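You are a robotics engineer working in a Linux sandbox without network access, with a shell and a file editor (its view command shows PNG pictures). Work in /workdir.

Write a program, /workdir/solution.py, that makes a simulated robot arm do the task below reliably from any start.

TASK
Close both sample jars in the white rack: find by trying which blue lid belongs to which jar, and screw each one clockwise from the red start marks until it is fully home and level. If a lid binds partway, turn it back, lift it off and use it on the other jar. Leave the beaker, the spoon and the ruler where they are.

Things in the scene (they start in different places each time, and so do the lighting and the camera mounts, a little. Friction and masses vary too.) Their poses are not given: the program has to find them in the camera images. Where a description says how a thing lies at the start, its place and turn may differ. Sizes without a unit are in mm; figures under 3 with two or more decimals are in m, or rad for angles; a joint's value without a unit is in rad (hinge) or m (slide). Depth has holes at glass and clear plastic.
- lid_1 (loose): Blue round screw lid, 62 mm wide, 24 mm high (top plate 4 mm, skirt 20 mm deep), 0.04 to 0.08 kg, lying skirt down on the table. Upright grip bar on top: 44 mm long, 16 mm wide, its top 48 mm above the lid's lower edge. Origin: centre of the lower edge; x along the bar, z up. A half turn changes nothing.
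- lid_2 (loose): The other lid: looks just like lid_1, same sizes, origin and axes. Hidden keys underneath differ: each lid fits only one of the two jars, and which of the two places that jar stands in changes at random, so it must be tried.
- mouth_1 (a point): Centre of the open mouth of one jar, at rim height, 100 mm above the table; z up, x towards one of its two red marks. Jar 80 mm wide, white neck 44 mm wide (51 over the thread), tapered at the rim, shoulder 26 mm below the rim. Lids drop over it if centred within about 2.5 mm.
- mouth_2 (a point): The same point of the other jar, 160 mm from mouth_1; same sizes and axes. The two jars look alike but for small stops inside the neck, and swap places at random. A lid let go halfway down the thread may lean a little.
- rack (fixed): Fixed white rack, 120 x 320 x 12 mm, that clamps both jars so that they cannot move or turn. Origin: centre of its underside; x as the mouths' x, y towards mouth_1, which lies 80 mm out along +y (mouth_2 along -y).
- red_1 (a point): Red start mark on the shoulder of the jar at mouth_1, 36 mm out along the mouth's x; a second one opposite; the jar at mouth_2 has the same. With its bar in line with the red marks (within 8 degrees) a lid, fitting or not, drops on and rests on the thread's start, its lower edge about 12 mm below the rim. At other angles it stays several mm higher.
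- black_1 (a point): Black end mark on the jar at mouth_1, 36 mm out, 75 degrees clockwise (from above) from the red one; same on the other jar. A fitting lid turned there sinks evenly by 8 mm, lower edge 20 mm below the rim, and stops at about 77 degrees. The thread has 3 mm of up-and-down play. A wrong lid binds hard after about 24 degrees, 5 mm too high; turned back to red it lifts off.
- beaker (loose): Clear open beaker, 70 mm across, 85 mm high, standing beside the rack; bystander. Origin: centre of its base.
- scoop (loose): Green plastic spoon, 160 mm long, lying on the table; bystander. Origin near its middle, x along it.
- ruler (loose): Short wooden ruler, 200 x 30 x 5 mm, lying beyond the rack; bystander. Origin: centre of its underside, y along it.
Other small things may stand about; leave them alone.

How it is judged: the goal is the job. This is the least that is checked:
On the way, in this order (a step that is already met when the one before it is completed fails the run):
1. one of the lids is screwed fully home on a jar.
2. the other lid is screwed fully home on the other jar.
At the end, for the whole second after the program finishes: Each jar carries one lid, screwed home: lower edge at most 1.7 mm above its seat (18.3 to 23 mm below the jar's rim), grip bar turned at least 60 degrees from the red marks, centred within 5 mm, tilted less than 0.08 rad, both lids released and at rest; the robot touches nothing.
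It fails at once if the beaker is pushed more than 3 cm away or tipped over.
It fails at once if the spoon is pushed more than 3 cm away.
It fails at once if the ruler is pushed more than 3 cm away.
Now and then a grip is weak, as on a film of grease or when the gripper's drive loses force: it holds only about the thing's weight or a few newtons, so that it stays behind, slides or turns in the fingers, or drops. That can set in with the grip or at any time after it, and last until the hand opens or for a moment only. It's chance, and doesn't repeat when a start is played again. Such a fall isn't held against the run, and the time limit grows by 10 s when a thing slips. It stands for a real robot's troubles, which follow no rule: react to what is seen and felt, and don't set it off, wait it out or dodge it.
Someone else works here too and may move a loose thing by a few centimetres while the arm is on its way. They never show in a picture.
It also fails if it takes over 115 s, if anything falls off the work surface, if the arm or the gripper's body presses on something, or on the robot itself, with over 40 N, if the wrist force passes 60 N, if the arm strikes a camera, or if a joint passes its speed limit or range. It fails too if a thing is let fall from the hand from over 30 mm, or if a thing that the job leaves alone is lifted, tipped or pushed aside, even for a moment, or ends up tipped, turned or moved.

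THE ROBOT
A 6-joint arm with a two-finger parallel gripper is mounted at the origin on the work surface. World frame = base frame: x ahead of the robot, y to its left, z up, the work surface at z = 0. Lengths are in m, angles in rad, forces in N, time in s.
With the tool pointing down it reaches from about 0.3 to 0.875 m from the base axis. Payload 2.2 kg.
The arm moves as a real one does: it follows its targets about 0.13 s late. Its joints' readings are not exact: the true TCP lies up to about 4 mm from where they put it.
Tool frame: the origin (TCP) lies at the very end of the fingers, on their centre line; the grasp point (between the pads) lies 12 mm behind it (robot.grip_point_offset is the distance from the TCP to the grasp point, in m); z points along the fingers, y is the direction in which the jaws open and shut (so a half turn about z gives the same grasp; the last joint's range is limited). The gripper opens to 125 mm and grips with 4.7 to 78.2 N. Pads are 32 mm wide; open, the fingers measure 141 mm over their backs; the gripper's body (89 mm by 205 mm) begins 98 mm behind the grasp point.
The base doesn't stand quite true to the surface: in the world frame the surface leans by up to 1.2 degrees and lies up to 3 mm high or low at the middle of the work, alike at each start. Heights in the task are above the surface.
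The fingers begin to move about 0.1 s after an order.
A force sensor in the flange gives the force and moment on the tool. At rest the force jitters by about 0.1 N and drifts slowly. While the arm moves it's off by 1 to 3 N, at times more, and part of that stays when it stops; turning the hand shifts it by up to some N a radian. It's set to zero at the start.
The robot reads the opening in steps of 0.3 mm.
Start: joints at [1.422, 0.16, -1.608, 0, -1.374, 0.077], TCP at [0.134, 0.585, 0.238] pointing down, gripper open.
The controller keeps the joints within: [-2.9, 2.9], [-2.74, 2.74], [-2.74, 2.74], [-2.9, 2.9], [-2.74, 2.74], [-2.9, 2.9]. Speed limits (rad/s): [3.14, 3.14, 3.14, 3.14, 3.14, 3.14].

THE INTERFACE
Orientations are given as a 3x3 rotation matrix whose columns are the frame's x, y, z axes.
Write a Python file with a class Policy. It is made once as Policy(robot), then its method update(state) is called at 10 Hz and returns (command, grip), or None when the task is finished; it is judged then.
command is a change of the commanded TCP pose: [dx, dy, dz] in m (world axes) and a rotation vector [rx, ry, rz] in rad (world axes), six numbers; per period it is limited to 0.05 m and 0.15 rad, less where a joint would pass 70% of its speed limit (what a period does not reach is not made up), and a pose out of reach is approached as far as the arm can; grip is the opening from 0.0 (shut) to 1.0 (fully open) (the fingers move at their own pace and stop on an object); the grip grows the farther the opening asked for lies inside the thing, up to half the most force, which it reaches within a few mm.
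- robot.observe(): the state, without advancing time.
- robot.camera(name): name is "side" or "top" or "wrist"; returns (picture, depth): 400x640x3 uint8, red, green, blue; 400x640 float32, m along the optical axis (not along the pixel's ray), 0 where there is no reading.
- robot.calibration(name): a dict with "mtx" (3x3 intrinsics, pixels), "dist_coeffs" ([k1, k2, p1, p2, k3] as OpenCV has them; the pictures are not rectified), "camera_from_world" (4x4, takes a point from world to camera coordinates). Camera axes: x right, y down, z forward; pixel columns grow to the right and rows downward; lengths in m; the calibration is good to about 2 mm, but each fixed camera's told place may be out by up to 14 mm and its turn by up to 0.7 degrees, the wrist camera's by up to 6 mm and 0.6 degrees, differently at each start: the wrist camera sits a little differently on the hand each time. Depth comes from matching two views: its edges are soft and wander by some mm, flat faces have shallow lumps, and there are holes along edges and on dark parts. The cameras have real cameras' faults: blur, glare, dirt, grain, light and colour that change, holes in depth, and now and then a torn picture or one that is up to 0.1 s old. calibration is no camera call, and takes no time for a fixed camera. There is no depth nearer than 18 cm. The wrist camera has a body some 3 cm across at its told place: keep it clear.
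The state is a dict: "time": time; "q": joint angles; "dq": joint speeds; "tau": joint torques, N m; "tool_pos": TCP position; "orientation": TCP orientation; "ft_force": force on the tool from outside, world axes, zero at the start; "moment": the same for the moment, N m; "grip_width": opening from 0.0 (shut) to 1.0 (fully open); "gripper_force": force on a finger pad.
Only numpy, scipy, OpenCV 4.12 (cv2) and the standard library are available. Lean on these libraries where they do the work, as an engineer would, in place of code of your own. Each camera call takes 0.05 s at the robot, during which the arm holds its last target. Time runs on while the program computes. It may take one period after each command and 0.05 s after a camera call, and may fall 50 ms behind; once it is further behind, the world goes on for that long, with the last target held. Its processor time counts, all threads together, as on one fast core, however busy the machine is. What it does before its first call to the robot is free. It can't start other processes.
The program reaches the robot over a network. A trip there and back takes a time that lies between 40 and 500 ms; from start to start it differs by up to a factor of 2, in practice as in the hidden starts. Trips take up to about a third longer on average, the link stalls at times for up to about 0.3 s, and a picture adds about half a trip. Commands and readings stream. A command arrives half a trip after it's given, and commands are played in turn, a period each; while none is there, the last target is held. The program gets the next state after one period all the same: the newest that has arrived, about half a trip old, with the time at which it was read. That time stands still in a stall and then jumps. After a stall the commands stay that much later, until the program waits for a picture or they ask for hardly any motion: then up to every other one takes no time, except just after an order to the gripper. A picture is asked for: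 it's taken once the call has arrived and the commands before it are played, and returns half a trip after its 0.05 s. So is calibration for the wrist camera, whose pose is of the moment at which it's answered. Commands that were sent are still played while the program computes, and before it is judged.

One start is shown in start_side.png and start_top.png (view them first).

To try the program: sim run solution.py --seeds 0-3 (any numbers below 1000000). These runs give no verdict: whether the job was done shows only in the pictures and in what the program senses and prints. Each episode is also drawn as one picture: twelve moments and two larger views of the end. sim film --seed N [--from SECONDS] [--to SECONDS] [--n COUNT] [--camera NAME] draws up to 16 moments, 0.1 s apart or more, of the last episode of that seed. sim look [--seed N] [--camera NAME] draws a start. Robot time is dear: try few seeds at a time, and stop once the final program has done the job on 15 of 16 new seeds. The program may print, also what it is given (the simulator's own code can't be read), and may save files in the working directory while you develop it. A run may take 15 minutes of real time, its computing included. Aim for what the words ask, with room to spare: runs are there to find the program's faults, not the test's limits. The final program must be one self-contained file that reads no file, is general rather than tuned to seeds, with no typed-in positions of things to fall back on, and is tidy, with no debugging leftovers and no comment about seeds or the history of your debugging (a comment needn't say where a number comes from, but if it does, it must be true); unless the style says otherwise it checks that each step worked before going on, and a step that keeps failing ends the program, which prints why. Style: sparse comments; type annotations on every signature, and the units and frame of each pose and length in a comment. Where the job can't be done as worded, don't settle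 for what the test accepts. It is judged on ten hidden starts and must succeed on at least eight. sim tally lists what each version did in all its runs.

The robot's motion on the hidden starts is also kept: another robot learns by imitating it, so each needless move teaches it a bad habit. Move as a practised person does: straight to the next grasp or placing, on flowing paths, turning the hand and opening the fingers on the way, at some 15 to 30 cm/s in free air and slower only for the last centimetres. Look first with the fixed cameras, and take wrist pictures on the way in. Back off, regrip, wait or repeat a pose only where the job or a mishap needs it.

View /workdir/start_side.png

View /workdir/start_top.png

```bash
cd /workdir; ls -la; sim --help; sim run --help; sim look --help; sim film --help; nproc; python3 -c "import sys;print(sys.version)"; pip list 2>/dev/null
```

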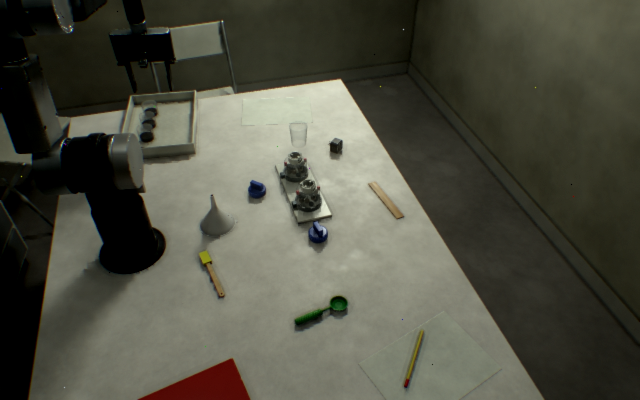

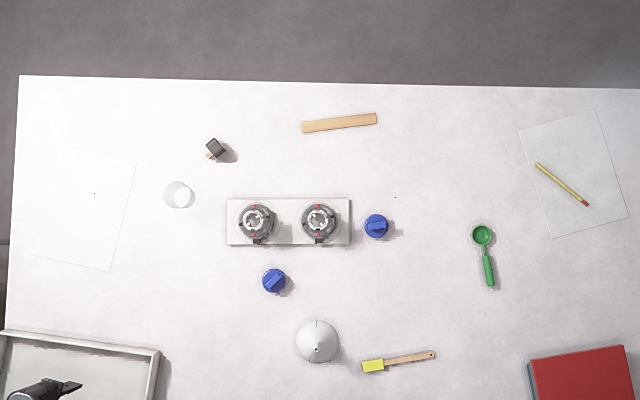

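```text
total 540
drwxr-xr-x  3 agent agent   4096 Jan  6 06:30 .
drwxr-xr-x 23 root  root    4096 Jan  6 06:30 ..
drwxr-xr-x  2 agent agent   4096 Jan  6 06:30 pics
-rw-r--r--  1 agent agent 264243 Jan  1  1970 start_side.png
-rw-r--r--  1 agent agent 271084 Jan  1  1970 start_top.png
usage: sim [-h] {run,look,film,tally} ...

positional arguments:
  {run,look,film,tally}

options:
  -h, --help            show this help message and exit
usage: sim run [-h] [--seeds SEEDS] [--film] program

positional arguments:
  program

options:
  -h, --help     show this help message and exit
  --seeds SEEDS
  --film
usage: sim look [-h] [--seed SEED] [--camera CAMERA]

options:
  -h, --help       show this help message and exit
  --seed SEED
  --camera CAMERA
usage: sim film [-h] [--seed SEED] [--from START] [--to STOP] [--n N]
                [--camera CAMERA]

options:
  -h, --help       show this help message and exit
  --seed SEED
  --from START
  --to STOP
  --n N
  --camera CAMERA
4
3.13.15 (main, Aug  5 2026, 12:25:43) [GCC 15.3.0]
```

```bash
cd /workdir; mkdir -p data; cat > probe.py <<'E'
import numpy as np, pickle, time, os
class Policy:
    def __init__(s, robot):
        s.r=robot
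        print([a for a in dir(robot) if not a.startswith('_')], robot.grip_point_offset)
    def update(s, st):
        print(st)
        d={}
        for n in ('top','side','wrist'):
            d[n]=(s.r.camera(n), s.r.calibration(n))
            print(n, s.r.observe()['time'], d[n][1])
        d['st']=st
        k=len(os.listdir('/workdir/data'))
        pickle.dump(d,open(f'/workdir/data/p{k}.pkl','wb'))
        return None
E
sim run probe.py --seeds 0-0; ls data pics
```

```text
seed 0: ran (2.48 s)
  peaks (forces smoothed over 0.04 s; joint_speed as a share of its limit): {'wrist_N': 0.14, 'joint_speed': 0.0}
  printed:
    ['Unreachable', 'calibration', 'camera', 'grip_point_offset', 'observe'] 0.0115
    {'time': 0.0, 'q': array([ 1.4215602 ,  0.16010335, -1.60783981,  0.00231684, -1.3740495 ,
            0.07662787]), 'dq': array([ 0.00054646, -0.00053799, -0.00063214, -0.00066598, -0.00051276,
           -0.00014133]), 'tau': array([ 6.14276620e-01, -4.40822873e+01,  3.38979351e+01, -1.75704247e+00,
           -6.39548453e-03,  8.10975116e-03]), 'tool_pos': array([0.13347731, 0.58471993, 0.23832515]), 'orientation': array([[ 2.24389650e-01,  9.74496776e-01, -2.30628609e-03],
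           [ 9.74499336e-01, -2.24390375e-01, -5.72261367e-05],
           [-5.73275086e-04, -2.23463331e-03, -9.99997339e-01]]), 'ft_force': array([0., 0., 0.]), 'moment': array([-4.15993141e-05, -5.85315640e-04,  3.54063518e-04]), 'gripper_force': 0.0, 'grip_width': 0.999088291746641}
    top 0.2333 {'mtx': array([[600.9,   0. , 331.6],
           [  0. , 600.9, 211.7],
           [  0. ,   0. ,   1. ]]), 'dist_coeffs': array([0.0297, 0.    , 0.    , 0.    , 0.    ]), 'camera_from_world': array([[-1.30355336e-02, -9.99913750e-01, -1.60233657e-03,
             3.49860000e-04],
           [-9.96495410e-01,  1.31233528e-02, -8.26115957e-02,
             6.10420652e-01],
           [ 8.26254985e-02,  5.19834806e-04, -9.96580532e-01,
             1.52234786e+00],
           [ 0.00000000e+00,  0.00000000e+00,  0.00000000e+00,
             1.00000000e+00]])}
    side 0.5667 {'mtx': array([[504.72222222,   0.        , 320.13333333],
           [  0.        , 504.25555556, 194.96666667],
           [  0.        ,   0.        ,   1.        ]]), 'dist_coeffs': array([0., 0., 0., 0., 0.]), 'camera_from_world': array([[ 0.96811849, -0.25011874,  0.01368224, -0.57973419],
           [-0.15396158, -0.63723717, -0.75513219,  0.15143958],
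           [ 0.19759155,  0.72895089, -0.65542977,  1.54860482],
           [ 0.        ,  0.        ,  0.        ,  1.        ]])}
    wrist 1.1 {'mtx': array([[363.64444444,   0.        , 319.5       ],
           [  0.        , 364.72222222, 199.5       ],
           [  0.        ,   0.        ,   1.        ]]), 'dist_coeffs': array([-0.07777,  0.055  ,  0.     ,  0.     ,  0.     ]), 'camera_from_world': array([[ 0.97450219, -0.2243643 , -0.00247844, -0.01655943],
           [-0.21883465, -0.95280891,  0.21039622,  0.5587408 ],
           [-0.04956688, -0.2044892 , -0.97761306,  0.57333529],
           [ 0.        ,  0.        ,  0.        ,  1.        ]])}
1 run
data:
p0.pkl

pics:
```

```bash
cd /workdir; sim run probe.py --seeds 1-5 | grep -E "^seed|top |side |wrist "|cut -c1-60; cat > v.py <<'E'
import pickle,cv2,numpy as np
d=pickle.load(open('data/p0.pkl','rb'))
rows=[]
for n in ('top','side','wrist'):
    (im,dp),c=d[n]
    lo,hi=np.percentile(dp[dp>0],[2,70])
    dv=cv2.applyColorMap(np.clip((dp-lo)/(hi-lo)*255,0,255).astype(np.uint8),cv2.COLORMAP_TURBO);dv[dp==0]=0
    rows.append(np.hstack([im[...,::-1],dv]))
cv2.imwrite('a.png',np.vstack(rows))
T=np.eye(4);T[:3,:3]=d['st']['orientation'];T[:3,3]=d['st']['tool_pos']
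print(np.linalg.inv(T)@np.linalg.inv(d['wrist'][1]['camera_from_world']))
rows=[]
for k in range(6):
    d=pickle.load(open(f'data/p{k}.pkl','rb'));rows.append(np.hstack([d[n][0][0][...,::-1] for n in ('top','side')]))
    print(np.linalg.inv(d['top'][1]['camera_from_world'])[:3,3],(np.linalg.inv(T)@np.linalg.inv(d['wrist'][1]['camera_from_world']))[:3,3], d['st']['tool_pos'])
cv2.imwrite('b.png',np.vstack(rows[1:]))
E
python3 v.py; ls pics
```

View /workdir/a.png

View /workdir/b.png

```text
seed 1: ran (2.48 s)
    top 0.225 {'mtx': array([[600.9,   0. , 331.6],
    side 0.5 {'mtx': array([[504.72222222,   0.        , 320
    wrist 1.0667 {'mtx': array([[363.64444444,   0.        ,
seed 2: ran (2.61 s)
    top 0.2833 {'mtx': array([[600.9,   0. , 331.6],
    side 0.625 {'mtx': array([[504.72222222,   0.        , 3
    wrist 1.2083 {'mtx': array([[363.64444444,   0.        ,
seed 3: ran (2.33 s)
    top 0.2083 {'mtx': array([[600.9,   0. , 331.6],
    side 0.4667 {'mtx': array([[504.72222222,   0.        , 
    wrist 0.9583 {'mtx': array([[363.64444444,   0.        ,
seed 4: ran (2.24 s)
    top 0.2083 {'mtx': array([[600.9,   0. , 331.6],
    side 0.475 {'mtx': array([[504.72222222,   0.        , 3
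    wrist 0.8667 {'mtx': array([[363.64444444,   0.        ,
seed 5: ran (3.05 s)
    top 0.4667 {'mtx': array([[600.9,   0. , 331.6],
    side 0.9333 {'mtx': array([[504.72222222,   0.        , 
    wrist 1.625 {'mtx': array([[363.64444444,   0.        , 
[[ 2.67659319e-05 -9.77736501e-01 -2.09836447e-01  6.69848732e-02]
 [ 9.99999970e-01  7.73263776e-05 -2.32747415e-04  1.83145620e-02]
 [ 2.43791536e-04 -2.09836434e-01  9.77736473e-01 -2.04656790e-01]
 [ 0.00000000e+00  0.00000000e+00  0.00000000e+00  1.00000000e+00]]
[ 0.48250119 -0.00845231  1.56757062] [ 0.06698487  0.01831456 -0.20465679] [0.13347731 0.58471993 0.23832515]
[ 0.45821457 -0.00869323  1.58015038] [ 0.06698517  0.01831829 -0.20465686] [0.13344472 0.58471272 0.23828783]
[0.48523055 0.00191221 1.59581203] [ 0.06698527  0.01831273 -0.20465511] [0.13345249 0.58471559 0.23828068]
[0.4539907  0.00479071 1.58254271] [ 0.06698526  0.0183148  -0.2046562 ] [0.13346753 0.58470117 0.2382855 ]
[0.47203761 0.01740703 1.59865051] [ 0.06698579  0.01831398 -0.20465469] [0.13343056 0.58470477 0.23829415]
[0.4700786  0.013447   1.57140482] [ 0.06698582  0.01831457 -0.2046554 ] [0.13346961 0.58471189 0.23830823]
```

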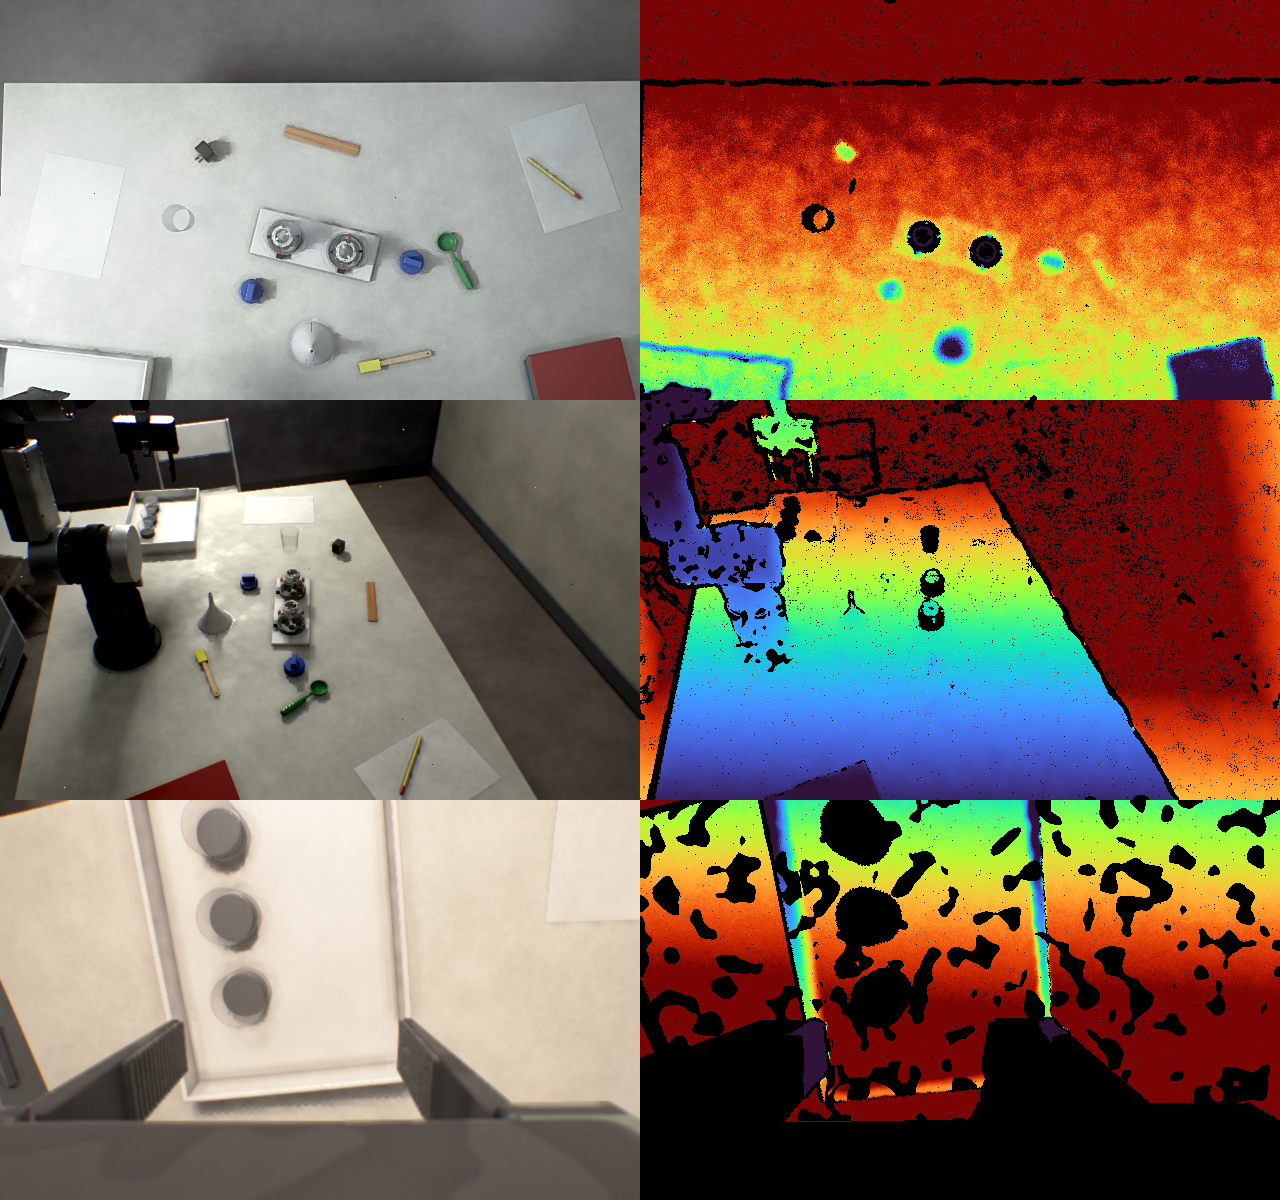

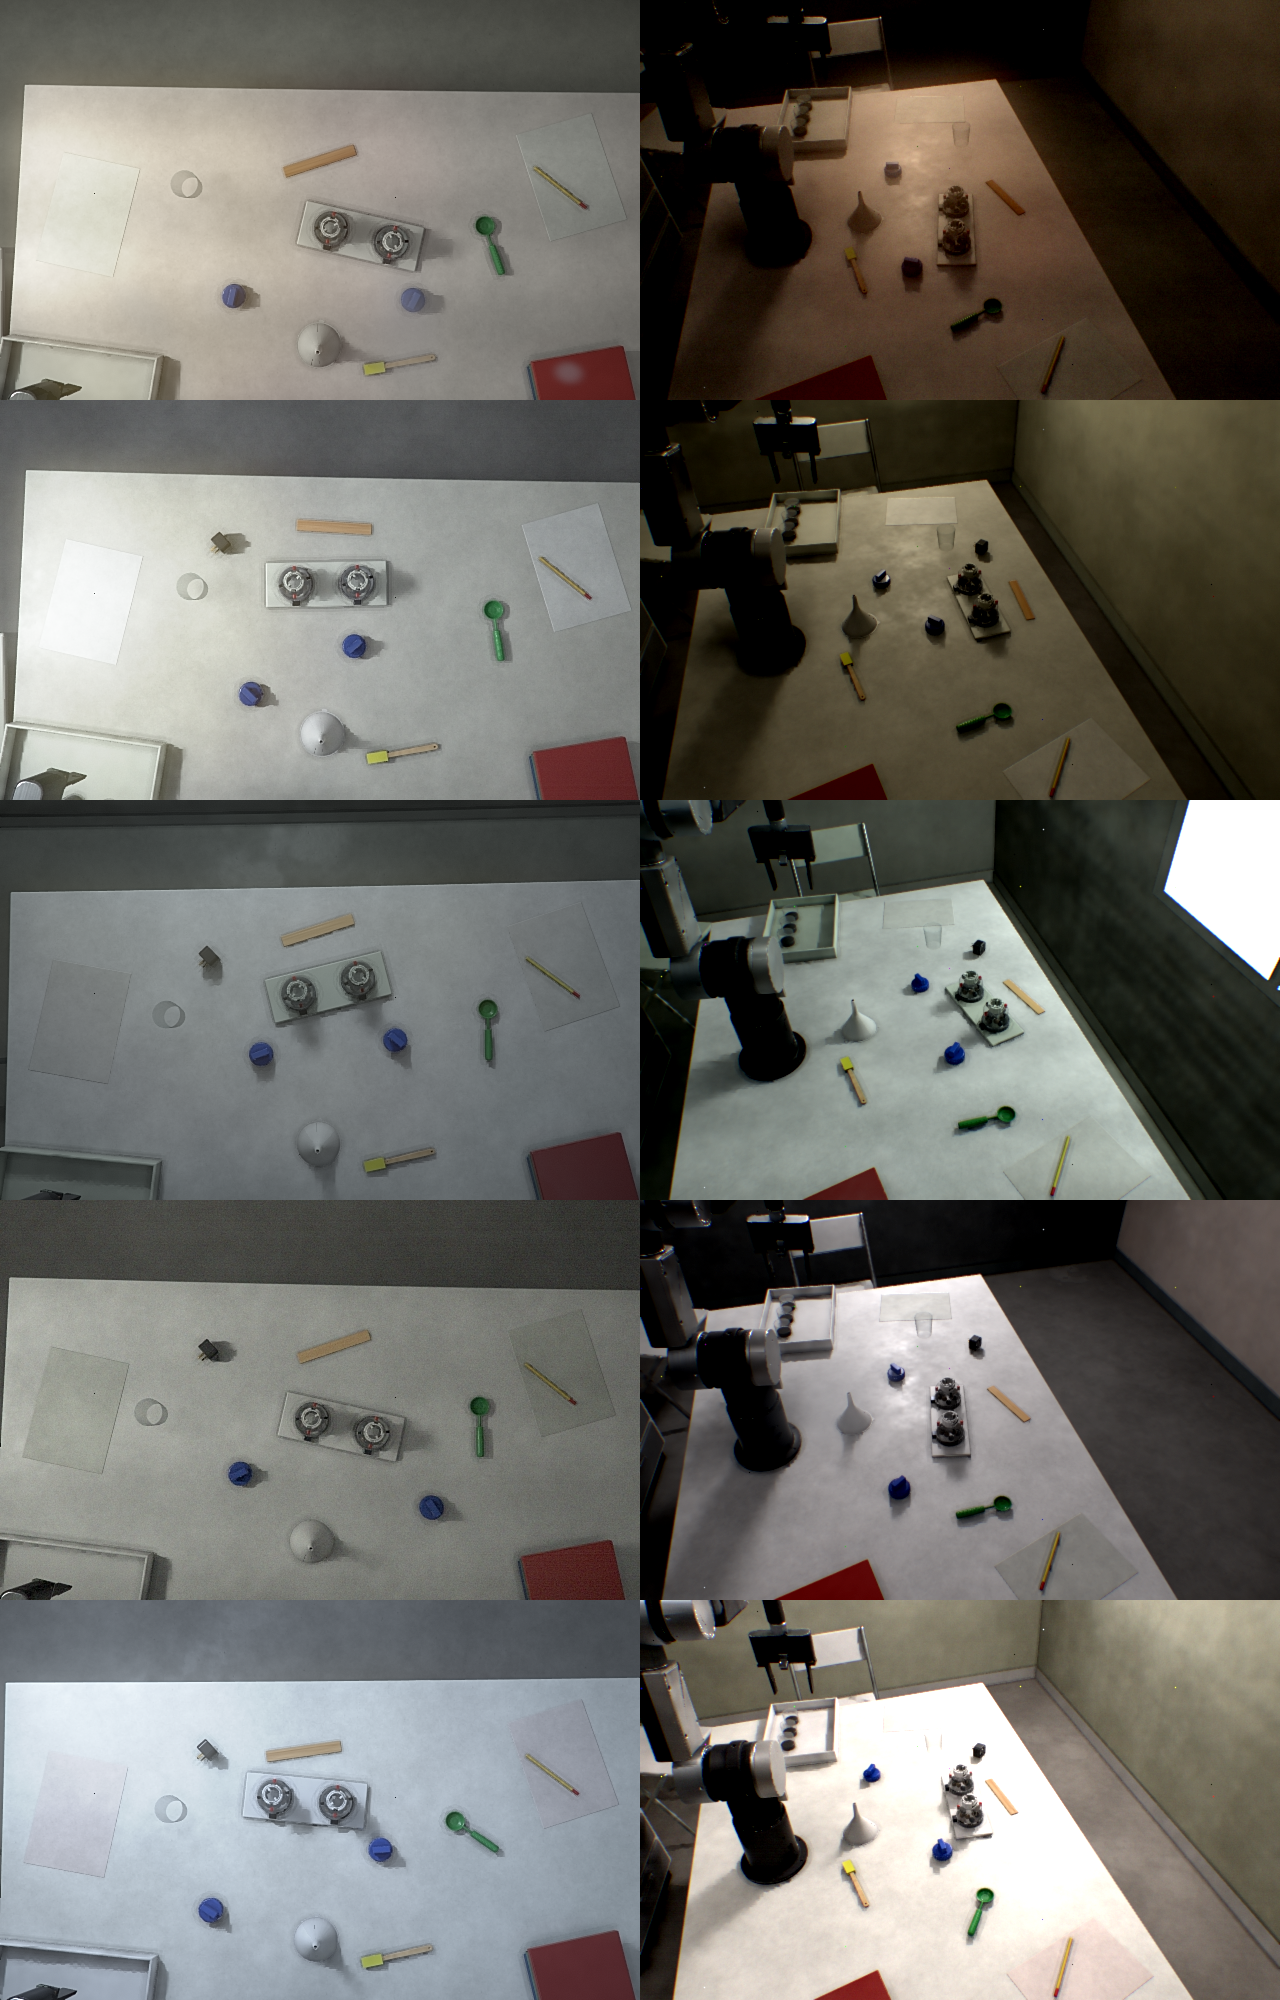

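```bash
cd /workdir; cat > v.py <<'E'
import pickle,cv2,numpy as np
rows=[]
for k in (0,1,3):
    d=pickle.load(open(f'data/p{k}.pkl','rb'))
    (im,dp),c=d['top']
    v,u=np.mgrid[:400,:640]
    n=cv2.undistortPoints(np.stack([u,v],-1).reshape(-1,1,2).astype(np.float32),c['mtx'],c['dist_coeffs']).reshape(400,640,2)
    P=np.dstack([n*dp[...,None],dp]);T=np.linalg.inv(c['camera_from_world']);P=P@T[:3,:3].T+T[:3,3]
    dv=cv2.applyColorMap(np.clip((P[...,2]+.02)/.14*255,0,255).astype(np.uint8),cv2.COLORMAP_TURBO);dv[dp==0]=0
    rows.append(cv2.resize(np.hstack([im[150:320,220:440,::-1],dv[150:320,220:440]]),None,fx=3.5,fy=3.5,interpolation=cv2.INTER_CUBIC))
cv2.imwrite('a.png',np.vstack(rows))
E
python3 v.py
```

View /workdir/a.png

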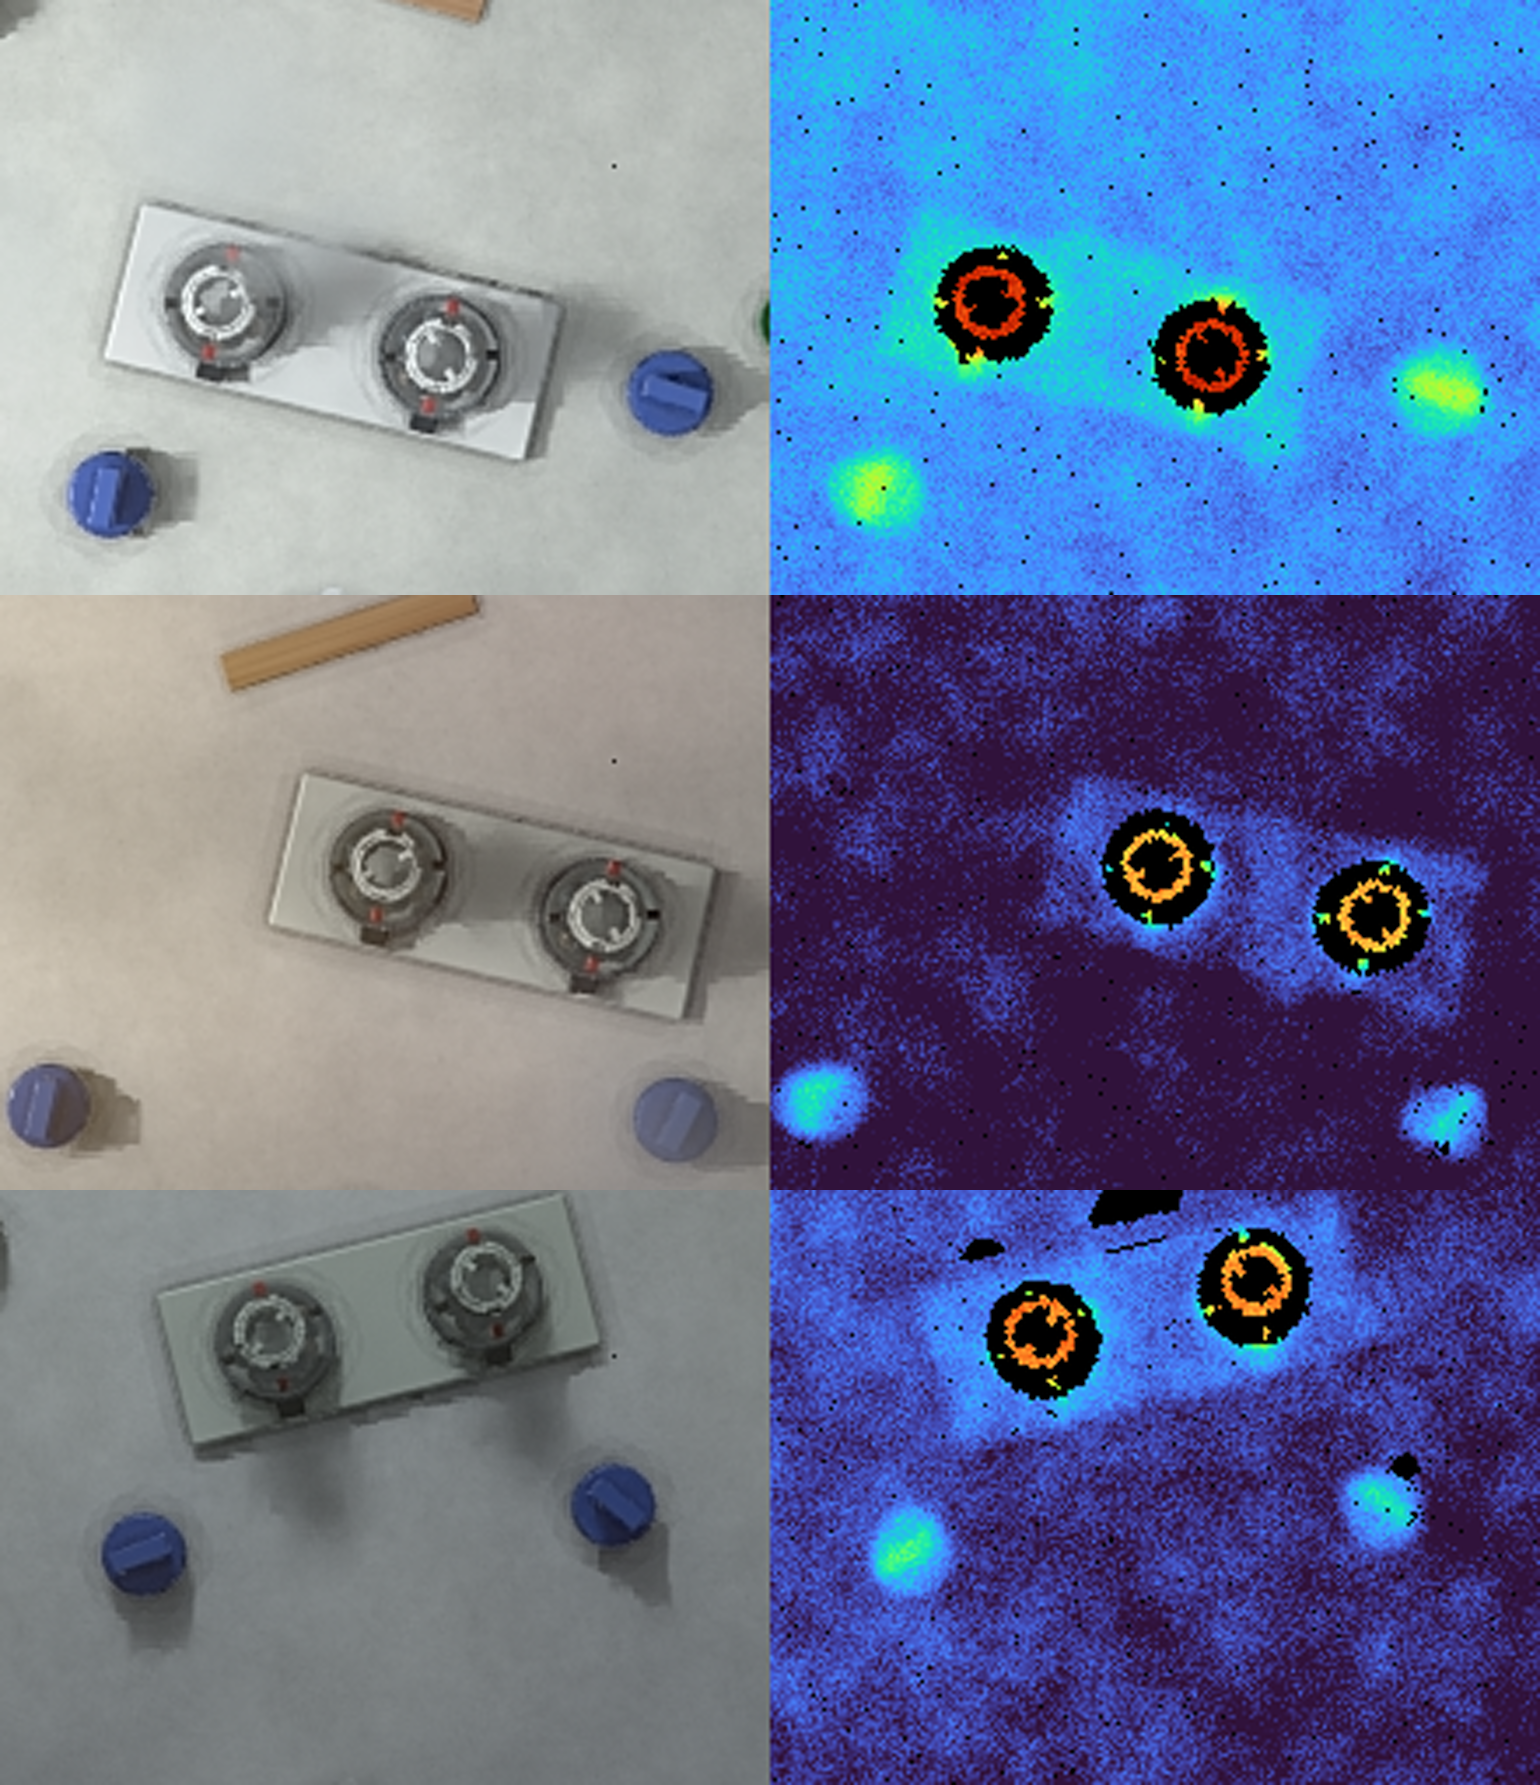

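```bash
cd /workdir; cat > base.py <<'E'
import numpy as np, cv2, pickle
from scipy.spatial.transform import Rotation
def rays(c):
    v,u=np.mgrid[:400,:640]
    n=cv2.undistortPoints(np.stack([u,v],-1).reshape(-1,1,2).astype(np.float32),c['mtx'],c['dist_coeffs']).reshape(400,640,2)
    return np.dstack([n,np.ones((400,640),np.float32)])
def top(im,dp,c):
    T=np.linalg.inv(c['camera_from_world']); D=rays(c)@T[:3,:3].T; o=T[:3,3]
    P=o+D*dp[...,None]
    m=(dp>0)&(P[...,0]>.25)&(P[...,0]<.8)&(abs(P[...,1])<.5)
    Q=P[m][::7]; A=np.c_[Q[:,:2],np.ones(len(Q))]; k=abs(Q[:,2]-np.median(Q[:,2]))<.02
    for t in (.01,.006,.006):
        pl=np.linalg.lstsq(A[k],Q[k,2],rcond=None)[0]; k=abs(A@pl-Q[:,2])<t
    h=np.where(dp>0,P[...,2]-P[...,:2]@pl[:2]-pl[2],0)
    at=lambda u,v,z:(o+D[int(round(v)),int(round(u))]*(z-o[2])/D[int(round(v)),int(round(u)),2])
    yy,xx=np.mgrid[-15:16,-15:16];r=np.hypot(xx,yy)*(o[2]-.1)/c['mtx'][0,0]
    ring=(abs(r-.0215)<.004)*1.;out=((r>.029)&(r<.038))|(r<.011)
    S=cv2.filter2D(((h>.082)&(h<.12)).astype(np.float32),-1,ring/ring.sum()-out/out.sum())
    J=[]
    for i in range(3):
        v,u=np.unravel_index(S.argmax(),S.shape);J.append((at(u,v,.1),S[v,u]));cv2.circle(S,(u,v),15,-1,-1)
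    f=cv2.GaussianBlur(im.astype(np.float32),(0,0),1);f/=np.median(f[m],axis=0)
    b=(f[...,2]-f[...,:2].mean(-1))/(f.sum(-1)/3+.05)
    n,l,s,ce=cv2.connectedComponentsWithStats((b>.2).astype(np.uint8))
    L=[]
    for i in range(1,n):
        if s[i,4]>200:
            k=cv2.erode((l==i).astype(np.uint8),np.ones((3,3)))>0
            w=np.clip(h[k]-np.median(h[k]),0,None);X=P[k][:,:2];C=np.cov(X.T,aweights=w);e=np.linalg.eigh(C)[1][:,1]
            L.append((at(*ce[i],.024),np.arctan(e[1]/e[0]),s[i,4],np.median(b[k]),np.percentile(h[k],90)))
    return J,L,pl
if __name__=='__main__':
    np.set_printoptions(precision=3,suppress=True)
    for k in range(6):
        d=pickle.load(open(f'data/p{k}.pkl','rb'));J,L,pl=top(*d['top'][0],d['top'][1]);print(pl,J,np.linalg.norm(J[0][0]-J[1][0]))
        for x in L:print('  ',x[0],np.degrees(x[1]),x[2:])
E
python3 base.py
```

```text
[0.012 0.005 0.   ] [(array([0.546, 0.114, 0.1  ]), np.float32(0.8087407)), (array([ 0.508, -0.042,  0.1  ]), np.float32(0.73982185)), (array([0.258, 0.051, 0.1  ]), np.float32(0.14893617))] 0.16045016336699577
   [ 0.479 -0.209  0.024] 72.3244691777031 (np.int32(504), np.float32(0.6845932), np.float64(0.04456809747756752))
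   [0.41  0.2   0.024] -25.071748174418172 (np.int32(478), np.float32(0.6002023), np.float64(0.04234362451740654))
[ 0.012  0.005 -0.027] [(array([0.56 , 0.021, 0.1  ]), np.float32(0.7390825)), (array([ 0.527, -0.134,  0.1  ]), np.float32(0.7306524)), (array([0.526, 0.001, 0.1  ]), np.float32(0.118602924))] 0.15872721981685953
   [0.389 0.278 0.024] -16.425408005850993 (np.int32(239), np.float32(0.36812404), np.float64(0.04754144446660525))
   [ 0.383 -0.189  0.024] -42.96187174081915 (np.int32(362), np.float32(0.30192733), np.float64(0.04352176570442908))
[ 0.016 -0.006 -0.   ] [(array([0.656, 0.105, 0.1  ]), np.float32(0.7990985)), (array([ 0.662, -0.053,  0.1  ]), np.float32(0.6958376)), (array([0.624, 0.081, 0.1  ]), np.float32(0.13753852))] 0.1576750294480552
   [ 0.498 -0.051  0.024] -48.87941719766327 (np.int32(455), np.float32(0.626641), np.float64(0.04060690602567901))
   [0.369 0.219 0.024] 49.72888066369331 (np.int32(364), np.float32(0.44867444), np.float64(0.043959751744262324))
[ 0.013  0.011 -0.02 ] [(array([0.644, 0.101, 0.1  ]), np.float32(0.72816503)), (array([ 0.678, -0.051,  0.1  ]), np.float32(0.72260946)), (array([0.276, 0.063, 0.1  ]), np.float32(0.15))] 0.15630559622253257
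   [ 0.517 -0.146  0.024] 50.12381473996042 (np.int32(458), np.float32(0.64063), np.float64(0.03763971576622087))
   [0.491 0.202 0.024] -55.138874158356 (np.int32(447), np.float32(0.55214316), np.float64(0.04444990014874286))
[0.021 0.004 0.002] [(array([ 0.559, -0.109,  0.1  ]), np.float32(0.7228261)), (array([0.592, 0.046, 0.1  ]), np.float32(0.70934844)), (array([ 0.589, -0.084,  0.1  ]), np.float32(0.13109046))] 0.15888715533020056
   [0.453 0.23  0.024] -66.46664575420345 (np.int32(478), np.float32(0.74761194), np.float64(0.04585689874421294))
   [ 0.37  -0.267  0.024] 38.52513939867895 (np.int32(492), np.float32(0.71108043), np.float64(0.042026771149269976))
[ 0.014  0.002 -0.018] [(array([0.635, 0.141, 0.1  ]), np.float32(0.82314086)), (array([ 0.617, -0.016,  0.1  ]), np.float32(0.76758534)), (array([0.279, 0.061, 0.1  ]), np.float32(0.16697288))] 0.15808146743603094
   [ 0.495 -0.128  0.024] 89.47594261370948 (np.int32(473), np.float32(0.65967953), np.float64(0.04290955449915666))
   [0.35  0.308 0.024] 45.49594527943789 (np.int32(483), np.float32(0.6363922), np.float64(0.04479276796697365))
```

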